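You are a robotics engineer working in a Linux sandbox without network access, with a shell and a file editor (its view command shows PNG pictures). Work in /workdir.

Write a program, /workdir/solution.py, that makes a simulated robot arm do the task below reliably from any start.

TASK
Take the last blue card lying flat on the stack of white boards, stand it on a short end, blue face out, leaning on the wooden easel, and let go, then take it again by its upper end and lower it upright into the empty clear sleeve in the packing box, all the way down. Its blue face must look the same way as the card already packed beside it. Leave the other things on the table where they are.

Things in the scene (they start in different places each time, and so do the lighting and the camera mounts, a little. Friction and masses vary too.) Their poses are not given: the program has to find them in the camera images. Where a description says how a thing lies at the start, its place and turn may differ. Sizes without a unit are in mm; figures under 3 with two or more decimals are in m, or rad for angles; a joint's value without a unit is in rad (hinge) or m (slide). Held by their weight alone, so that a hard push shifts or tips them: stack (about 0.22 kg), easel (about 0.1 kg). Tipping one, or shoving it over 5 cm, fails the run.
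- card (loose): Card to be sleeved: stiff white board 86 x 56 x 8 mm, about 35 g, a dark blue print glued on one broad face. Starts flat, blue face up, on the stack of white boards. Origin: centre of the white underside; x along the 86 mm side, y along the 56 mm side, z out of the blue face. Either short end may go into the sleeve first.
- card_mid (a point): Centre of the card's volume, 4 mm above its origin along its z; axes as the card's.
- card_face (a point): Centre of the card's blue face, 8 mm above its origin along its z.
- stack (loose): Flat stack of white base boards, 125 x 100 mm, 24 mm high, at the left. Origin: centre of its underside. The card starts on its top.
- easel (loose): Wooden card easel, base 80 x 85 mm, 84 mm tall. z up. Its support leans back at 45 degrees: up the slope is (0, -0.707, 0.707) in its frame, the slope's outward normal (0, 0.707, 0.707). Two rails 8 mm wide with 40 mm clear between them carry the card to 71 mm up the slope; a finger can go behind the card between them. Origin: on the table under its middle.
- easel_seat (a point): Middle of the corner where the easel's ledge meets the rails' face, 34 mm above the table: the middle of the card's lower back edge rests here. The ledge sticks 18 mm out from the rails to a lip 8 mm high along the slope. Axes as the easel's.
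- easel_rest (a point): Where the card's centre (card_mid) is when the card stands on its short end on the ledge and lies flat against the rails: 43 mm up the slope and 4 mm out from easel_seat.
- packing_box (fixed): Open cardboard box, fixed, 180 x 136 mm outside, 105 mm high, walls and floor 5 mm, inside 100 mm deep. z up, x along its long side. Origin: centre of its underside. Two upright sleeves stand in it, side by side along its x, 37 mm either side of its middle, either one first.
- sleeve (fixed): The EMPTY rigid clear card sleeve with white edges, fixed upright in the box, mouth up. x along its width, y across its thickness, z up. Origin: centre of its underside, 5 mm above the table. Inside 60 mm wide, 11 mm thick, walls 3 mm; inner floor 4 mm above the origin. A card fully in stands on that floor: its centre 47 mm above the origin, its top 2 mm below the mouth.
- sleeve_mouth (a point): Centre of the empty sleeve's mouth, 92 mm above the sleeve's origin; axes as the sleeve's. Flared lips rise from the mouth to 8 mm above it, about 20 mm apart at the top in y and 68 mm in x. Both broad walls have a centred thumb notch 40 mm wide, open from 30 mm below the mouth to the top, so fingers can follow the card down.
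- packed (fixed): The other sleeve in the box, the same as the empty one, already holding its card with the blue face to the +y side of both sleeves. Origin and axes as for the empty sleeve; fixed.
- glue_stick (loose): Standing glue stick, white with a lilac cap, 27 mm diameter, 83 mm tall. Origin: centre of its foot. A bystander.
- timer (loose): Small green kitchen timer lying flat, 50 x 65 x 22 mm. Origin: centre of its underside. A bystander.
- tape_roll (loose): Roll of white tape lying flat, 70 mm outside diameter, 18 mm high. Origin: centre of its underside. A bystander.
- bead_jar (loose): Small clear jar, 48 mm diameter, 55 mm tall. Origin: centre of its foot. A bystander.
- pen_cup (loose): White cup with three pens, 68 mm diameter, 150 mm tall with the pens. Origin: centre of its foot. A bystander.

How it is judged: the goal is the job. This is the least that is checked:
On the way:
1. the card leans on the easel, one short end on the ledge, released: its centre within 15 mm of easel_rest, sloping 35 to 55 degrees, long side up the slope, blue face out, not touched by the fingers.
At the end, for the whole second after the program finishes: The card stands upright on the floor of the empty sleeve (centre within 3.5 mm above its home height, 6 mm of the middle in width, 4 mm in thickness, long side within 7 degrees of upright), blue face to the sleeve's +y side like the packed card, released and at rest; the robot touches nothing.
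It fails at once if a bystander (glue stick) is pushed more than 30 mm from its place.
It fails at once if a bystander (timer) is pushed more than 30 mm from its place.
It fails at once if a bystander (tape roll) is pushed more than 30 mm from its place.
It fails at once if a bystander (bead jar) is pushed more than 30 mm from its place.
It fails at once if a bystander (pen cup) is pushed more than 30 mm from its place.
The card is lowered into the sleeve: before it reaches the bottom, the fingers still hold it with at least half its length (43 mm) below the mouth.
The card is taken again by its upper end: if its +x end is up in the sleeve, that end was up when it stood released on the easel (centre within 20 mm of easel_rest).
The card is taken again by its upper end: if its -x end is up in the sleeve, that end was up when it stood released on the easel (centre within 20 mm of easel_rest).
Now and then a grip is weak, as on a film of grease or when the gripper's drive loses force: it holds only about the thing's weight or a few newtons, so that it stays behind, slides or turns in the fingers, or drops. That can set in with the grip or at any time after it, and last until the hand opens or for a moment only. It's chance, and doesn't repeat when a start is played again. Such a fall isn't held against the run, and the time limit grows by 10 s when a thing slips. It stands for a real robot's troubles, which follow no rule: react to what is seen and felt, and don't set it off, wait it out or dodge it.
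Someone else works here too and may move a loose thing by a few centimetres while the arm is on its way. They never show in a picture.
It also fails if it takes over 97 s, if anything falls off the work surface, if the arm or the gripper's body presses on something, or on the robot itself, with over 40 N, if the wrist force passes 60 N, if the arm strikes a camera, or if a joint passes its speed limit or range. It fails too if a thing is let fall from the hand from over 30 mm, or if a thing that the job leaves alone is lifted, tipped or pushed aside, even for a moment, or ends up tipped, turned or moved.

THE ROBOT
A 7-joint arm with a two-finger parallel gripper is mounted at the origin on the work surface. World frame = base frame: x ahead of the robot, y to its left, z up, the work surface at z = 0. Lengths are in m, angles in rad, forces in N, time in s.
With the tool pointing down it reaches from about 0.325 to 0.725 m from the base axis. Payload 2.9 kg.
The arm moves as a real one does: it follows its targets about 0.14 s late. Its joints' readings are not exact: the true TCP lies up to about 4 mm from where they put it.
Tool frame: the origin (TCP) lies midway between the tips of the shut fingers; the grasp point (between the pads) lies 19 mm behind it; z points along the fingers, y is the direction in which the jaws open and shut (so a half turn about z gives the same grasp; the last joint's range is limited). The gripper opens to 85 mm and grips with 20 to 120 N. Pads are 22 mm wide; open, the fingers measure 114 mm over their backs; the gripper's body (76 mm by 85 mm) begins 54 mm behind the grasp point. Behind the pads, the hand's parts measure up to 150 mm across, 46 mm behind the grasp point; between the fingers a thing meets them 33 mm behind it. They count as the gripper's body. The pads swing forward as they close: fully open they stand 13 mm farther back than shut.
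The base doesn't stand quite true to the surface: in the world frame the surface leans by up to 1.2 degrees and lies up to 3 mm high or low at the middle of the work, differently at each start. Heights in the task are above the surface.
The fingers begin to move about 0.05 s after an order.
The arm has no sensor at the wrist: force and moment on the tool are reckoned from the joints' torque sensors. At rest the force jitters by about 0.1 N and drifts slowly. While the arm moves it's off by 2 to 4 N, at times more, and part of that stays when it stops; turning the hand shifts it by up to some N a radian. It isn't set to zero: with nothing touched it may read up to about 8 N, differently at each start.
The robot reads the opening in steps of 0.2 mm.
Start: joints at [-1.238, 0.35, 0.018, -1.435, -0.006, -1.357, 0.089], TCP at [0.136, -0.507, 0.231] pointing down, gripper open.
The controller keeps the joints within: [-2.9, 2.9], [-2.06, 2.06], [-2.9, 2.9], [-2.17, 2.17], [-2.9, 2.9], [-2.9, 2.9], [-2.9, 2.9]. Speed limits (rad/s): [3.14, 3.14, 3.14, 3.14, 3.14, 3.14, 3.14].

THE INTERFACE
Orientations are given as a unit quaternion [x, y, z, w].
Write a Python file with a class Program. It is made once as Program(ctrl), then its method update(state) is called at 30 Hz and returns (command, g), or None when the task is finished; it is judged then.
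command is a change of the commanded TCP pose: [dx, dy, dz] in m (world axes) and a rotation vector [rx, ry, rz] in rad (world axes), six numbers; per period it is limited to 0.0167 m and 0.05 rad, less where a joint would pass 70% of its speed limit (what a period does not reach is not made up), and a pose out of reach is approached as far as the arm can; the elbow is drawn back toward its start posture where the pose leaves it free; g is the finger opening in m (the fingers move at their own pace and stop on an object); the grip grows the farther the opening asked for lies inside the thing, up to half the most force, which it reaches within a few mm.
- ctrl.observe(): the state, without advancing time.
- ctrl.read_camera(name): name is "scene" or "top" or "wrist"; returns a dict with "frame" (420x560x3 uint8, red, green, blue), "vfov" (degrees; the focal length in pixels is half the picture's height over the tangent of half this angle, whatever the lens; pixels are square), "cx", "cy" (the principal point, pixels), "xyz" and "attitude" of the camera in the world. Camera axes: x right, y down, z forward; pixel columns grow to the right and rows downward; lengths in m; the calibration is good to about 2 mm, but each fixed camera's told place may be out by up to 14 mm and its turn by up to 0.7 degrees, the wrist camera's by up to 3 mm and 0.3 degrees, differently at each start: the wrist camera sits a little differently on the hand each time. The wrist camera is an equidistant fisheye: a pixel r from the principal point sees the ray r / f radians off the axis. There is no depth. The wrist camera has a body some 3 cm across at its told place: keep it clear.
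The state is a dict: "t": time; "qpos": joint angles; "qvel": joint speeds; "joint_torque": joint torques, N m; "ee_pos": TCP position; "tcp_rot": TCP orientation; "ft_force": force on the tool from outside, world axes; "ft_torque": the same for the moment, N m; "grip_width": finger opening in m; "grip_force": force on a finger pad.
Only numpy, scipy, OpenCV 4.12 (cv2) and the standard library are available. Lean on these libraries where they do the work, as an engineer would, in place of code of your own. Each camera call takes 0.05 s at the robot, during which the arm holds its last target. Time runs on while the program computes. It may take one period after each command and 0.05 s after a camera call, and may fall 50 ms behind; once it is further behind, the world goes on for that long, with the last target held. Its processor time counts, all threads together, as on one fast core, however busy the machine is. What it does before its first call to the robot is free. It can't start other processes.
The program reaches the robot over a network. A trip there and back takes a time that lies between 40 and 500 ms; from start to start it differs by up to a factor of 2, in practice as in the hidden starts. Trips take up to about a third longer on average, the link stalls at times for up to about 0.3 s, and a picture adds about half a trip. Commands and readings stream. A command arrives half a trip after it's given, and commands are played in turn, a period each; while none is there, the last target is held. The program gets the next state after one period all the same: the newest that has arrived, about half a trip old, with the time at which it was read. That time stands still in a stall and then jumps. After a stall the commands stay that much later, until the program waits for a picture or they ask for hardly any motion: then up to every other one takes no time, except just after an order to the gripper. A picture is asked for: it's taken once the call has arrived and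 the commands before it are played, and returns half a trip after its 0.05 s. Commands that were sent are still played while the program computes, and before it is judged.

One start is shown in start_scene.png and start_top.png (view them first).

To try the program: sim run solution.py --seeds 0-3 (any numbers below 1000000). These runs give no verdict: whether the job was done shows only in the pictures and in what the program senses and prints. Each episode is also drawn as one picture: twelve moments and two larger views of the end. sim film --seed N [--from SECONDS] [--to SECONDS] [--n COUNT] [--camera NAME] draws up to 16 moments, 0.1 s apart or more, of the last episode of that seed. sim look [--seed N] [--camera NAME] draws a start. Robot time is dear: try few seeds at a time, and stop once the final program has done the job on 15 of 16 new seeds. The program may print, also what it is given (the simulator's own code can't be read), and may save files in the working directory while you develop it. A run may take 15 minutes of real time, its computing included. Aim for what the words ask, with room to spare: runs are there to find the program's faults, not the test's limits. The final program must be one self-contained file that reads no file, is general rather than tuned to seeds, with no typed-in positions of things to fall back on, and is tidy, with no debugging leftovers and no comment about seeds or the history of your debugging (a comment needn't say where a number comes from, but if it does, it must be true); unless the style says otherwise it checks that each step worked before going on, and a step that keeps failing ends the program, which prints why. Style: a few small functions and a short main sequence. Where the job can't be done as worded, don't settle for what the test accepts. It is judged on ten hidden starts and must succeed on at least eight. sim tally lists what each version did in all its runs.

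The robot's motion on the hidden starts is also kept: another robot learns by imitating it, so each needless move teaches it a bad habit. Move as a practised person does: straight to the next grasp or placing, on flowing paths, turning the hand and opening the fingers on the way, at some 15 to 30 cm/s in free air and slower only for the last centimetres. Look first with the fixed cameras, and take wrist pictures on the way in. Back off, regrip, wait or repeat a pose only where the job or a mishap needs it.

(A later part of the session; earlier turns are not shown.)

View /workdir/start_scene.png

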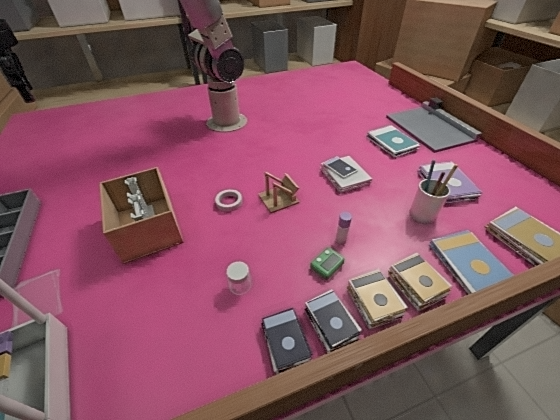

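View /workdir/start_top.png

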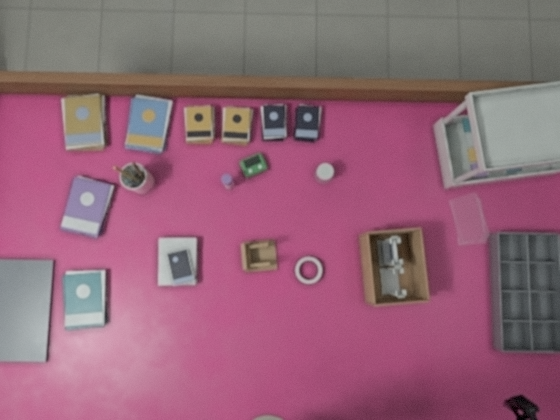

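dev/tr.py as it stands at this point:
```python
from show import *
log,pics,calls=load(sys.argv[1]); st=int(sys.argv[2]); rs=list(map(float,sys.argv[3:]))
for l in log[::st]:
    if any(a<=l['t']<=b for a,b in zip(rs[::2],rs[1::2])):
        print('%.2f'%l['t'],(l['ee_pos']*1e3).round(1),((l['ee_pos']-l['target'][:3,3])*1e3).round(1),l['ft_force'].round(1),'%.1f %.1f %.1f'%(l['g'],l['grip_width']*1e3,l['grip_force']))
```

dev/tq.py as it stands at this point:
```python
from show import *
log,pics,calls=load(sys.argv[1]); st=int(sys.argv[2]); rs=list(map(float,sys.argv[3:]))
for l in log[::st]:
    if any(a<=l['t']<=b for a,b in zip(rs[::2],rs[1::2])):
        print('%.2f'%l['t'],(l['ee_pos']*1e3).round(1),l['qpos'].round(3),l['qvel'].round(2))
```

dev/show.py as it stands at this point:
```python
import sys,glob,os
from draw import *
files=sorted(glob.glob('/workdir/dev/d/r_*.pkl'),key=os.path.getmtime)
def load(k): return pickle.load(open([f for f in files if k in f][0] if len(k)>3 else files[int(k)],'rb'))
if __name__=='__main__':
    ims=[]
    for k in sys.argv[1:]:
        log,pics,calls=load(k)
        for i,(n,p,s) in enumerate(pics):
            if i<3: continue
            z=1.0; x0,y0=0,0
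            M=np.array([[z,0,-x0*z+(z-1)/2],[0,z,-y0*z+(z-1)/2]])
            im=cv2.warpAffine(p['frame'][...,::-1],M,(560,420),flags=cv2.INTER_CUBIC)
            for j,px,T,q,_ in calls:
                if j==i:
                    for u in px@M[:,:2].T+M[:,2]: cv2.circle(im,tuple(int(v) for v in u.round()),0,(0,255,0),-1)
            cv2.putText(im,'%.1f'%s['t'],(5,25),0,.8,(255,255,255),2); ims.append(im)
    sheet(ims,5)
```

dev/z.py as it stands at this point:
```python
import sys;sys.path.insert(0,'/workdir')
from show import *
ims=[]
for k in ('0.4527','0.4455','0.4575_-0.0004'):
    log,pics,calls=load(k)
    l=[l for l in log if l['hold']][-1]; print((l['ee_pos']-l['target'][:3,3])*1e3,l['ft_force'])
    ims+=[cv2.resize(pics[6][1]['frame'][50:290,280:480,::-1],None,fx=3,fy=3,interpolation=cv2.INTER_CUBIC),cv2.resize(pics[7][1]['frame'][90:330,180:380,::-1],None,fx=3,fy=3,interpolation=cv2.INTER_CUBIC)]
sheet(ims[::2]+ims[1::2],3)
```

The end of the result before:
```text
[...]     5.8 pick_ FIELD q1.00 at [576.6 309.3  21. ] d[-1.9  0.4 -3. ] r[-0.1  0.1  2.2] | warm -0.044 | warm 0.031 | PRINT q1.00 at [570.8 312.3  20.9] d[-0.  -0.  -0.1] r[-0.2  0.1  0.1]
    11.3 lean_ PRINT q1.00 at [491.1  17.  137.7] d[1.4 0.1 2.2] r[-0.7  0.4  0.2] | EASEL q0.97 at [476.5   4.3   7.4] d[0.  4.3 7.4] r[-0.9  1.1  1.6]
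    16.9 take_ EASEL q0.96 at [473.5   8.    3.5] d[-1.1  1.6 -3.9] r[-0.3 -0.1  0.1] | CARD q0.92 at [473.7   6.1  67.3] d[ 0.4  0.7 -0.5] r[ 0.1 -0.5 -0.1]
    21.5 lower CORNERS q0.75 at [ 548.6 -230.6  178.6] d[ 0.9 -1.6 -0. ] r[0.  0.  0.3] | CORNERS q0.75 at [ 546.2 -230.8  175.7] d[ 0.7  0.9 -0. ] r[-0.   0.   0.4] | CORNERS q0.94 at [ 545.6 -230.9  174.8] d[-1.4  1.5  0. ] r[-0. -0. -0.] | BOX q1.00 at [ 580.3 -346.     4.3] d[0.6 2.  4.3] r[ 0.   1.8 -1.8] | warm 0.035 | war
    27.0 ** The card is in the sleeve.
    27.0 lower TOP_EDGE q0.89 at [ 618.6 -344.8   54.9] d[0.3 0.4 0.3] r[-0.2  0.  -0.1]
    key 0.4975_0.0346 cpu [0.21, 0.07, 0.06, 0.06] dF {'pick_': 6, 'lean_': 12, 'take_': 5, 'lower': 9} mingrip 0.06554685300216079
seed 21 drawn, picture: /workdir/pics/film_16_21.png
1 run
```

```bash
cd /workdir/dev; python3 tr.py 0.4668 2 24.2 26.4 | cut -c1-120; python3 tq.py 0.4616 12 19 28 30 36; cat > z.py <<'E'
from show import *
a=load('0.4668');b=load('0.4616')
def cr(r,i,x0,y0):
    z=3; M=np.array([[z,0,-x0*z+(z-1)/2],[0,z,-y0*z+(z-1)/2]]); im=cv2.warpAffine(r[1][i][1]['frame'][...,::-1],M,(720,720),flags=cv2.INTER_CUBIC)
    for j,px,T,q,_ in r[2]:
        if j==i:
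            for u in px@M[:,:2].T+M[:,2]: cv2.circle(im,tuple(int(v) for v in u.round()),1,(0,255,0),-1)
    return im
sheet([cr(a,5,220,70),cr(a,8,220,70),cr(b,6,290,50)],3)
E
python3 z.py
```

View /workdir/m.png

```text
24.27 [ 516.7 -345.7  183.4] [-2.8  7.1 19.9] [-0.9 -0.9  2.5] 7.3 7.5 25.1
24.34 [ 515.5 -351.5  180.5] [-4.   1.3 19. ] [-1.1 -3.5  1.3] 7.3 7.5 25.1
24.39 [ 516.1 -352.3  178.1] [-3.4  0.4 18.6] [-1.2 -2.7  0.6] 7.3 7.5 25.1
24.45 [ 517.5 -352.8  175.3] [-2.1 -0.1 17.8] [-1.  -2.4  0.6] 7.3 7.5 25.1
24.52 [ 519.4 -353.6  173.4] [-0.1 -1.  17.9] [-1.  -3.1  1.7] 7.3 7.5 25.1
24.61 [ 521.5 -353.5  171. ] [ 1.9 -0.9 17.5] [-0.8 -2.6  2.3] 7.3 7.5 25.1
24.66 [ 521.9 -352.4  168.7] [ 2.4  0.2 17.5] [ 0.  -3.1  1.3] 7.3 7.5 25.1
24.70 [ 522.3 -351.2  167. ] [ 2.8  1.4 18.5] [ 0.3 -2.6  1.2] 7.3 7.5 25.1
24.76 [ 523.2 -349.2  164.7] [ 3.7  3.3 19.4] [-0.4 -2.7  1.9] 7.3 7.5 25.1
24.86 [ 522.7 -349.5  162.7] [ 3.2  2.9 21.5] [-0.5 -0.7 12.3] 7.3 7.5 26.5
24.93 [ 522.6 -349.8  162.3] [ 3.   2.6 23.4] [-2.2  1.  21. ] 7.3 7.5 27.6
24.96 [ 522.3 -350.1  162.1] [ 2.7  2.2 22.4] [-3.5  1.1 22.6] 7.3 7.5 28.1
25.01 [ 522.  -350.5  161.8] [ 2.   1.5 19.7] [-4.6  3.4 28. ] 7.3 7.5 29.6
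25.03 [ 521.9 -350.7  161.6] [ 1.4  0.8 15. ] [-5.4  3.7 31.1] 7.3 7.5 30.5
25.21 [ 520.4 -352.8  160.1] [-0.9 -1.9  7.6] [-11.7   7.1  48.7] 7.3 7.5 41.4
25.24 [ 520.3 -353.6  160. ] [-1.6 -3.3  2.2] [-13.    8.8  49.7] 7.3 7.5 45.9
25.31 [ 520.3 -355.2  159.7] [-2.  -5.3 -1.3] [-13.7  10.   51.8] 7.3 7.5 54.9
25.38 [ 520.3 -356.1  159.4] [-2.2 -6.3 -2.7] [-15.8  11.1  56.6] 7.3 7.5 59.9
25.47 [ 520.1 -356.6  159.2] [-2.5 -6.8 -3.2] [-17.   11.1  57.2] 7.3 7.5 62.2
25.52 [ 520.2 -356.6  159.2] [-2.4 -6.8 -3.4] [-17.7  10.9  57.9] 7.3 7.5 62.1
25.61 [ 520.4 -356.5  159.2] [-2.2 -6.7 -4.9] [-17.8  10.7  57.6] 7.3 7.5 62.1
25.67 [ 520.6 -356.2  159.5] [-1.9 -6.3 -8.3] [-16.5   8.6  53. ] 7.3 7.5 58.6
25.73 [ 520.2 -353.9  159.7] [ -2.4  -4.1 -13.9] [-10.7   5.6  45.1] 7.3 7.5 43.6
25.80 [ 520.5 -354.4  158.1] [ -2.   -4.6 -23.4] [-2.6 -2.2 14. ] 7.3 7.5 25.0
25.88 [ 521.9 -352.4  158.6] [ -0.6  -2.6 -31.4] [-0.5 -1.6  8.9] 7.3 7.5 24.3
25.93 [ 522.  -351.6  159. ] [ -0.5  -1.7 -38. ] [-1.5 -2.9  7. ] 7.3 7.5 24.1
26.00 [ 522.1 -351.   159.1] [ -0.5  -1.2 -42.5] [-1.6 -4.4  6.2] 7.3 7.5 24.0
26.06 [ 521.8 -350.6  159.3] [ -0.8  -0.8 -44.9] [-0.6 -3.6  4.8] 7.3 7.5 23.7
26.09 [ 521.4 -350.1  159.4] [ -1.1  -0.3 -45.5] [-1.1 -3.2  3.4] 7.3 7.5 23.5
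26.14 [ 520.9 -349.2  159.8] [ -1.6   0.7 -45.2] [-1.9 -2.2  1.6] 7.3 7.5 23.3
26.26 [ 522.2 -347.   166.1] [ -0.3   2.5 -38.8] [-1.7 -2.2  0.2] 7.3 7.5 23.3
26.34 [ 523.  -347.4  176.5] [  0.8  -0.  -28.3] [-0.8 -3.3  0.6] 7.3 7.5 23.3
26.39 [ 522.9 -348.4  183.4] [  1.2  -5.3 -21. ] [-1.  -2.7  0.4] 7.3 7.5 23.3
19.24 [465.6  64.   79.1] [-0.323  0.488  0.043 -1.858  0.883 -1.088 -0.645] [-0.04 -0.02  0.05 -0.01 -0.02  0.02  0.01]
19.63 [466.   63.8  80.3] [-0.336  0.482  0.061 -1.861  0.876 -1.083 -0.641] [-0.03 -0.01  0.04 -0.01 -0.02  0.01  0.01]
20.02 [464.   59.5  95.3] [-0.348  0.452  0.067 -1.853  0.852 -1.111 -0.588] [-0.02 -0.17 -0.02  0.15 -0.16 -0.23  0.43]
20.45 [480.9   1.2 147.2] [-0.358  0.415  0.007 -1.697  0.725 -1.258 -0.181] [-0.08  0.   -0.18  0.53 -0.36 -0.36  1.28]
20.82 [505.3 -81.9 174.9] [-0.391  0.464 -0.049 -1.496  0.604 -1.374  0.271] [-0.07  0.2  -0.11  0.54 -0.29 -0.27  1.16]
21.23 [ 531.6 -164.3  189. ] [-0.423  0.561 -0.086 -1.272  0.496 -1.47   0.721] [-0.09  0.27 -0.07  0.58 -0.25 -0.22  1.11]
21.62 [ 557.6 -244.   197.1] [-0.461  0.68  -0.106 -1.034  0.4   -1.555  1.147] [-0.11  0.33 -0.03  0.65 -0.24 -0.22  1.09]
22.04 [ 586.4 -329.4  202.3] [-0.512  0.841 -0.106 -0.724  0.299 -1.659  1.608] [-0.14  0.44  0.05  0.85 -0.28 -0.29  1.09]
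22.42 [ 612.7 -404.4  205.3] [-0.567  1.067 -0.053 -0.276  0.17  -1.836  2.015] [-0.12  0.88 -0.01  1.73 -0.08 -0.75  0.89]
23.47 [ 615.5 -455.8  209.3] [-0.763  1.303 -1.158  0.242  1.295 -1.911  2.303] [-0.01 -0.01  0.    0.01 -0.    0.   -0.02]
23.90 [ 615.9 -455.5  205.9] [-0.741  1.304 -1.128  0.204  1.252 -1.907  2.278] [ 0.18 -0.    0.19 -0.27 -0.27  0.02 -0.13]
24.28 [ 614.8 -440.6  206.5] [-0.595  1.241 -1.044 -0.078  1.094 -1.848  2.154] [ 0.74 -0.35  0.22 -1.3  -0.58  0.33 -0.52]
24.64 [ 607.4 -373.2  205. ] [-0.336  1.102 -0.973 -0.504  0.907 -1.71   2.031] [ 0.64 -0.37  0.21 -0.94 -0.45  0.38 -0.15]
25.07 [ 600.4 -318.4  191.2] [-0.188  0.992 -0.855 -0.746  0.745 -1.583  2.025] [ 0.07 -0.14  0.33 -0.26 -0.32  0.23  0.06]
25.50 [ 598.6 -318.3  174.8] [-0.201  0.946 -0.711 -0.809  0.618 -1.512  2.057] [-0.08 -0.09  0.31 -0.11 -0.27  0.13  0.08]
25.87 [ 596.4 -322.   163.6] [-0.224  0.914 -0.606 -0.852  0.525 -1.461  2.087] [-0.07 -0.07  0.26 -0.14 -0.24  0.16  0.07]
26.30 [ 595.7 -324.2  125.4] [-0.248  0.901 -0.495 -0.934  0.442 -1.359  2.107] [-0.06 -0.    0.24 -0.21 -0.16  0.28  0.03]
26.70 [ 595.6 -324.8   94. ] [-0.275  0.899 -0.405 -0.991  0.378 -1.283  2.127] [-0.07 -0.03  0.2  -0.09 -0.16  0.12  0.06]
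27.09 [ 595.9 -325.1   84.8] [-0.303  0.883 -0.331 -1.018  0.318 -1.25   2.153] [-0.07 -0.04  0.18 -0.06 -0.14  0.07  0.07]
27.49 [ 595.9 -325.1   82.1] [-0.33   0.866 -0.266 -1.037  0.264 -1.234  2.179] [-0.06 -0.04  0.15 -0.04 -0.13  0.02  0.06]
27.90 [ 595.9 -325.1   82. ] [-0.355  0.85  -0.209 -1.051  0.217 -1.226  2.203] [-0.06 -0.04  0.13 -0.03 -0.11  0.02  0.06]
30.13 [ 585.  -297.6  213.1] [-0.476  0.677  0.055 -0.965  0.061 -1.489  2.133] [-0.09 -0.23  0.24 -0.39  0.11  0.05 -0.81]
30.68 [ 554.8 -211.4  206. ] [-0.537  0.547  0.193 -1.196  0.152 -1.452  1.601] [-0.11 -0.22  0.23 -0.41  0.2   0.08 -1.  ]
31.08 [ 529.6 -152.8  199.8] [-0.575  0.466  0.268 -1.354  0.231 -1.413  1.194] [-0.07 -0.19  0.19 -0.38  0.23  0.11 -1.04]
31.50 [506.2 -85.3 193.4] [-0.598  0.39   0.335 -1.511  0.337 -1.359  0.75 ] [-0.03 -0.17  0.14 -0.37  0.27  0.15 -1.09]
31.86 [486.1 -27.6 187. ] [-0.602  0.33   0.377 -1.642  0.441 -1.299  0.351] [-0.   -0.16  0.1  -0.36  0.31  0.18 -1.14]
32.24 [464.6  33.1 177.8] [-0.589  0.275  0.406 -1.78   0.569 -1.221 -0.099] [ 0.07 -0.12  0.06 -0.36  0.36  0.23 -1.21]
33.54 [445.   94.8 157.9] [-0.509  0.262  0.374 -1.903  0.722 -1.129 -0.529] [ 0.  0. -0. -0.  0.  0.  0.]
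33.94 [444.4  91.  145.9] [-0.49   0.289  0.341 -1.906  0.729 -1.119 -0.562] [ 0.04  0.2  -0.11 -0.05  0.02  0.14 -0.23]
34.33 [444.7  87.9 107.5] [-0.468  0.365  0.309 -1.926  0.745 -1.056 -0.638] [ 0.07  0.12 -0.06 -0.03  0.04  0.12 -0.11]
34.73 [445.5  90.4  96.9] [-0.45   0.386  0.295 -1.93   0.755 -1.034 -0.659] [ 0.06  0.06 -0.05 -0.01  0.04  0.05 -0.05]
35.12 [445.5  93.1  89.5] [-0.427  0.402  0.273 -1.932  0.767 -1.023 -0.674] [ 0.05  0.01 -0.06  0.    0.02 -0.   -0.02]
35.54 [444.9  93.2  88.8] [-0.409  0.404  0.25  -1.929  0.774 -1.027 -0.68 ] [ 0.04  0.01 -0.05  0.03  0.02 -0.02 -0.01]
35.93 [445.9  93.1  89.5] [-0.394  0.406  0.232 -1.923  0.78  -1.033 -0.685] [ 0.03  0.   -0.04  0.01  0.01 -0.01 -0.01]
```

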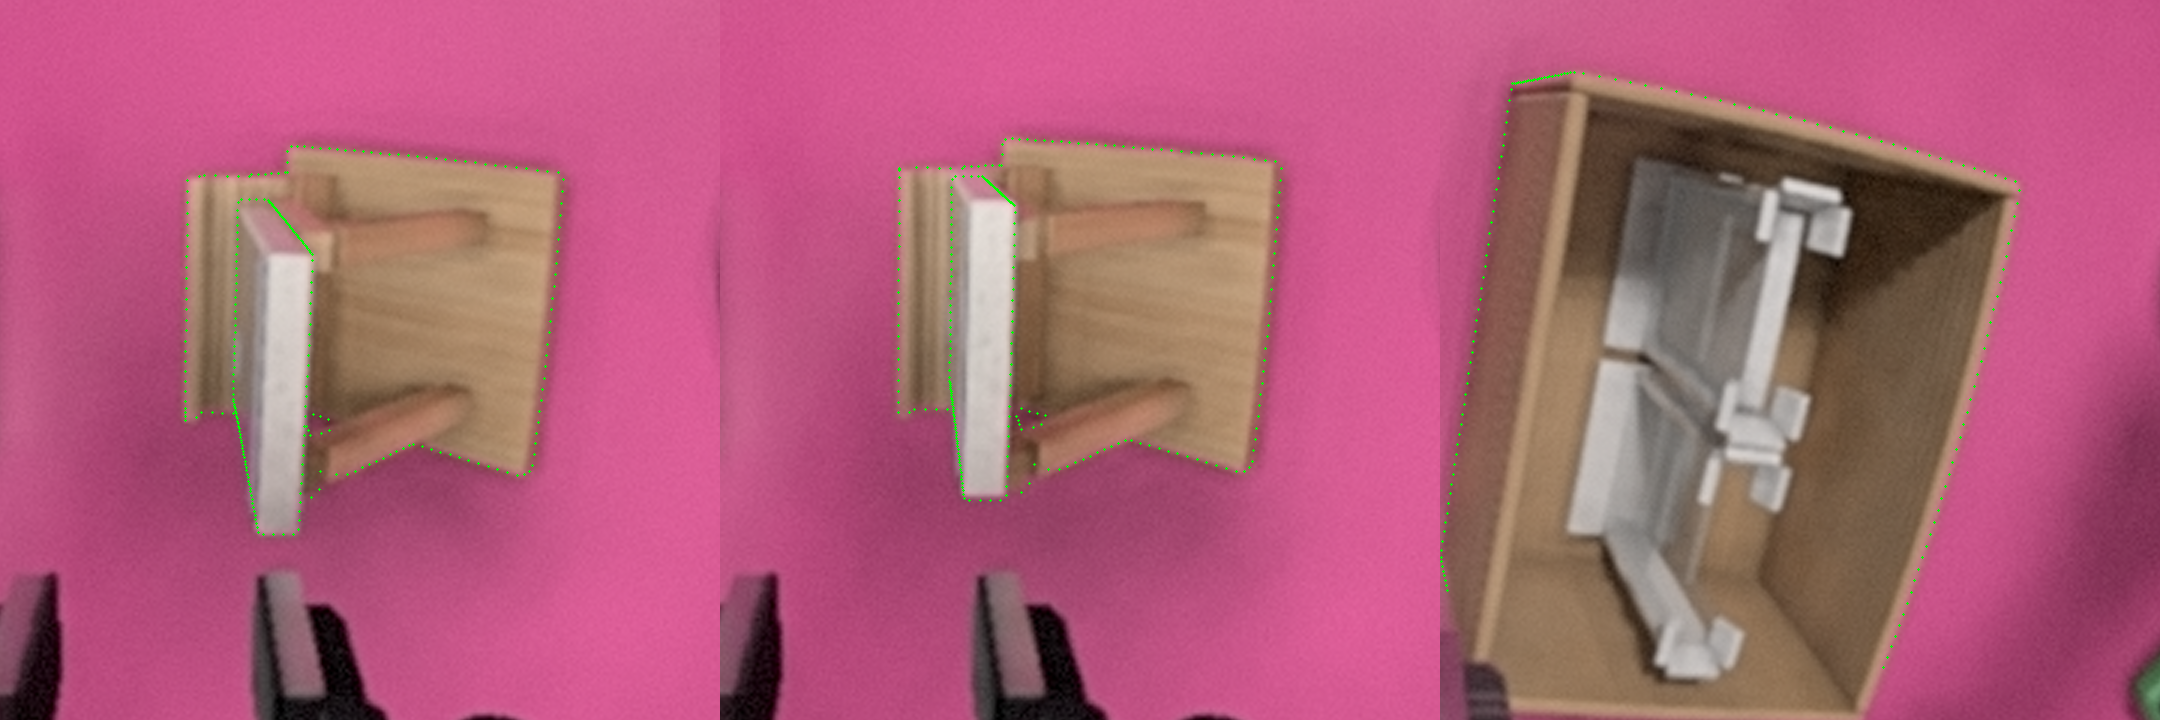

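```bash
cd /workdir/dev; cat > lat.py <<'E'
from show import *
np.set_printoptions(precision=1,suppress=True,linewidth=250)
for k in range(int(sys.argv[1]) if len(sys.argv)>1 else 0,len(files)):
    log,pics,calls=load(str(k)); L=[l for l in log if l['npic']==7 and l.get('hold',1) ]
    if not L: continue
    i=np.argmin([l['target'][2,3] for l in L]); T=L[i]['target']
    P=np.array([(l['ee_pos']-T[:3,3])@T[:3,:3]*1e3 for l in L[:i+15]]); t=np.array([l['t'] for l in L[:i+15]])
    h=np.maximum.accumulate(P[:,2]); hs=[115,110,105,100,97,94,90,85,75]
    print(files[k][-18:-4],'x',np.interp([-a for a in hs],h,P[:,0]),'y',np.interp([-a for a in hs],h,P[:,1]))
E
python3 lat.py; python3 tq.py 0.4460 2 22.6 24.1; python3 tq.py 0.4668 2 24.0 24.9
```

```text
_0.4593_0.0101 x [-2.1 -2.   1.7  1.3  1.1  0.9  0.8  0.7  0.3] y [-0.1  0.6  1.4  0.9  0.7  0.4  0.1 -0.3  0.2]
0.4455_-0.0013 x [-2.  -0.7  3.5  4.3  3.9  3.3  3.2  3.3  2.3] y [-0.2  2.7  1.8  0.1 -0.2 -0.1 -0.6 -1.6 -1. ]
0.4575_-0.0004 x [-4.  -1.9  2.2  2.1  1.7  1.5  0.1 -0.   0.1] y [-1.7  0.1  1.   0.6  0.3  0.1 -0.1 -0.1 -0.3]
_0.4527_0.0041 x [-2.6 -2.   1.6  1.9  1.5  1.3  1.3  1.2  0.9] y [-3.1 -0.6  1.3  0.1  0.2  0.1 -0.4 -0.6 -0.4]
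_0.4624_0.0223 x [-4.5 -2.8  1.4  1.7  1.5  1.2  0.8  0.6  0.3] y [-3.2 -0.5  0.9  0.7  0.5  0.4 -0.1 -0.2  0. ]
0.4513_-0.0049 x [-3.9 -1.6  0.5  1.7  1.6  1.5  1.5  1.5  0.4] y [-4.5 -1.8  0.3  1.1  0.8  0.5  0.1 -0.2  0.4]
0.4933_-0.0007 x [-0.9 -0.9 -0.9 -0.9 -0.9 -0.9 -0.9 -0.9 -0.9] y [0.4 0.4 0.4 0.4 0.4 0.4 0.4 0.4 0.4]
0.4512_-0.0096 x [-1.7 -1.5  3.5  5.   6.   4.9  3.5  2.8  1.9] y [-3.1  1.8  2.4 -0.6 -2.4 -1.9 -1.6 -1.4 -0.8]
_0.4718_0.0019 x [-0.4  2.1  2.7  2.   1.9  2.   1.9  1.1  1. ] y [-4.2  2.6  4.8  4.   2.7  1.  -1.9 -2.1 -1.3]
0.4460_-0.0157 x [-0.3 -0.1 -0.1  0.1  0.3  0.4  0.3 -0.4 -0.2] y [-1.2 -0.9 -0.9 -1.6 -2.6 -4.  -2.9 -1.  -0.8]
0.4668_-0.0095 x [7.2 7.2 7.2 7.2 7.2 7.2 7.2 7.2 7.2] y [-155. -155. -155. -155. -155. -155. -155. -155. -155.]
_0.4616_0.0386 x [ 8.3  8.6  9.2 11.  11.  11.8 13.1 13.6 13.9] y [38.8 39.4 38.9 36.7 36.8 36.  34.7 34.3 33.9]
_0.4975_0.0346 x [-3.1 -0.8  0.9  0.6  0.4  0.3  0.2 -0.4 -0.1] y [-6.1 -0.6  1.1  0.7  0.5  0.3  0.2 -0.7 -0.5]
22.65 [ 567.7 -214.1  198.8] [-0.29   0.561  0.004 -1.205 -0.001 -1.372  0.004] [-0.33 -0.   -0.   -0.02 -0.    0.04 -0.37]
22.73 [ 562.9 -227.7  198.3] [-0.314  0.561  0.004 -1.206 -0.001 -1.368 -0.022] [-0.31 -0.   -0.   -0.02 -0.    0.05 -0.32]
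22.76 [ 560.9 -233.4  198.1] [-0.325  0.561  0.004 -1.207 -0.001 -1.367 -0.032] [-0.31 -0.    0.02 -0.02  0.    0.05 -0.29]
22.86 [ 555.1 -249.1  197. ] [-0.353  0.562  0.004 -1.209  0.    -1.36  -0.057] [-0.18  0.02 -0.08 -0.02  0.01  0.07 -0.21]
22.93 [ 552.5 -255.3  194.4] [-0.365  0.564  0.004 -1.212  0.001 -1.356 -0.071] [-0.12  0.05  0.07 -0.05  0.02  0.07 -0.15]
22.99 [ 552.8 -255.5  190.7] [-0.37   0.567  0.009 -1.216  0.003 -1.351 -0.078] [-0.04  0.06  0.04 -0.07  0.02  0.1  -0.11]
23.06 [ 553.  -255.7  186.5] [-0.372  0.571  0.011 -1.22   0.003 -1.343 -0.083] [-0.02  0.05  0.02 -0.08 -0.    0.11 -0.05]
23.12 [ 553.1 -255.8  183. ] [-0.373  0.574  0.012 -1.225  0.003 -1.337 -0.085] [-0.02  0.05  0.02 -0.08  0.    0.11 -0.02]
23.19 [ 553.1 -255.8  179.1] [-0.374  0.577  0.013 -1.231  0.003 -1.33  -0.086] [-0.01  0.03  0.02 -0.07  0.    0.09 -0.  ]
23.27 [ 553.3 -255.6  175.9] [-0.375  0.579  0.014 -1.235  0.003 -1.323 -0.086] [-0.01  0.02  0.02 -0.06  0.    0.08  0.  ]
23.32 [ 553.4 -255.4  174.1] [-0.375  0.58   0.015 -1.238  0.003 -1.319 -0.086] [-0.    0.02  0.02 -0.06 -0.    0.08 -0.  ]
23.39 [ 553.7 -254.8  171.5] [-0.375  0.582  0.017 -1.242  0.003 -1.314 -0.086] [ 0.    0.02  0.02 -0.06  0.    0.07 -0.  ]
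23.45 [ 554.  -254.1  169.6] [-0.375  0.583  0.018 -1.246  0.003 -1.309 -0.086] [ 0.01  0.02  0.02 -0.05 -0.    0.07  0.01]
23.53 [ 554.5 -253.   167. ] [-0.374  0.584  0.019 -1.25   0.003 -1.304 -0.085] [ 0.01  0.02  0.02 -0.05  0.    0.07  0.01]
23.57 [ 554.8 -252.3  165.7] [-0.374  0.585  0.02  -1.252  0.003 -1.301 -0.085] [-0.01  0.02  0.03 -0.05  0.01  0.07  0.01]
23.66 [ 554.3 -253.6  163.2] [-0.376  0.586  0.021 -1.257  0.001 -1.295 -0.084] [-0.04  0.02  0.01 -0.05 -0.03  0.07  0.01]
23.73 [ 553.8 -254.8  161.1] [-0.378  0.588  0.022 -1.26  -0.    -1.29  -0.083] [-0.03  0.02  0.01 -0.06 -0.02  0.08  0.01]
23.79 [ 553.2 -255.4  158.7] [-0.38   0.589  0.023 -1.264 -0.001 -1.286 -0.083] [-0.02  0.02  0.01 -0.07 -0.01  0.06  0.01]
23.84 [ 553.  -255.5  156.5] [-0.381  0.591  0.024 -1.268 -0.002 -1.281 -0.083] [-0.02  0.03  0.02 -0.07 -0.    0.12  0.01]
23.93 [ 553.2 -255.6  151.7] [-0.382  0.594  0.025 -1.275 -0.002 -1.27  -0.082] [-0.01  0.04  0.01 -0.09 -0.01  0.14  0.01]
24.00 [ 553.3 -255.6  147.3] [-0.382  0.597  0.026 -1.282 -0.003 -1.259 -0.082] [-0.    0.05  0.01 -0.11 -0.01  0.17  0.  ]
24.05 [ 553.3 -255.6  143.3] [-0.382  0.6    0.026 -1.288 -0.003 -1.251 -0.081] [-0.    0.07  0.01 -0.12 -0.01  0.19  0.  ]
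24.00 [ 519.6 -303.3  193.5] [-0.477  0.549  0.028 -1.235 -0.006 -1.356 -0.518] [-0.34  0.24  0.06  0.31  0.   -0.08 -0.32]
24.07 [ 519.3 -317.   191. ] [-0.501  0.567  0.033 -1.213 -0.006 -1.361 -0.541] [-0.31  0.22  0.06  0.28 -0.   -0.06 -0.27]
24.09 [ 519.2 -319.8  190.5] [-0.506  0.571  0.034 -1.208 -0.006 -1.362 -0.545] [-0.3   0.22  0.06  0.27  0.   -0.06 -0.26]
24.15 [ 518.7 -329.   188.3] [-0.523  0.583  0.038 -1.194 -0.006 -1.365 -0.559] [-0.27  0.2   0.06  0.23 -0.   -0.04 -0.22]
24.27 [ 516.7 -345.7  183.4] [-0.554  0.604  0.045 -1.172 -0.007 -1.367 -0.581] [-0.21  0.14  0.05  0.13 -0.02  0.   -0.14]
24.34 [ 515.5 -351.5  180.5] [-0.563  0.612  0.046 -1.165 -0.009 -1.367 -0.589] [-0.09  0.11  0.06  0.06 -0.    0.   -0.1 ]
24.39 [ 516.1 -352.3  178.1] [-0.566  0.617  0.049 -1.164 -0.009 -1.366 -0.593] [-0.04  0.08  0.05  0.01  0.01  0.06 -0.07]
24.45 [ 517.5 -352.8  175.3] [-0.567  0.621  0.051 -1.164 -0.009 -1.361 -0.596] [-0.01  0.06  0.03  0.   -0.    0.1  -0.03]
24.52 [ 519.4 -353.6  173.4] [-0.568  0.624  0.052 -1.164 -0.01  -1.355 -0.597] [ 0.01  0.03  0.01  0.   -0.03  0.1  -0.01]
24.61 [ 521.5 -353.5  171. ] [-0.566  0.627  0.053 -1.166 -0.011 -1.346 -0.598] [ 0.02  0.02  0.01 -0.07 -0.01  0.09  0.  ]
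24.66 [ 521.9 -352.4  168.7] [-0.565  0.628  0.054 -1.17  -0.011 -1.341 -0.598] [ 0.03  0.02  0.01 -0.08 -0.01  0.08  0.  ]
24.70 [ 522.3 -351.2  167. ] [-0.563  0.629  0.054 -1.174 -0.012 -1.338 -0.598] [ 0.04  0.02  0.01 -0.08 -0.01  0.08 -0.  ]
24.76 [ 523.2 -349.2  164.7] [-0.56   0.63   0.055 -1.178 -0.012 -1.334 -0.598] [ 0.02  0.01  0.04 -0.07  0.02  0.07  0.  ]
24.86 [ 522.7 -349.5  162.7] [-0.562  0.63   0.057 -1.183 -0.012 -1.329 -0.608] [-0.02 -0.    0.01 -0.03 -0.    0.01  0.01]
```

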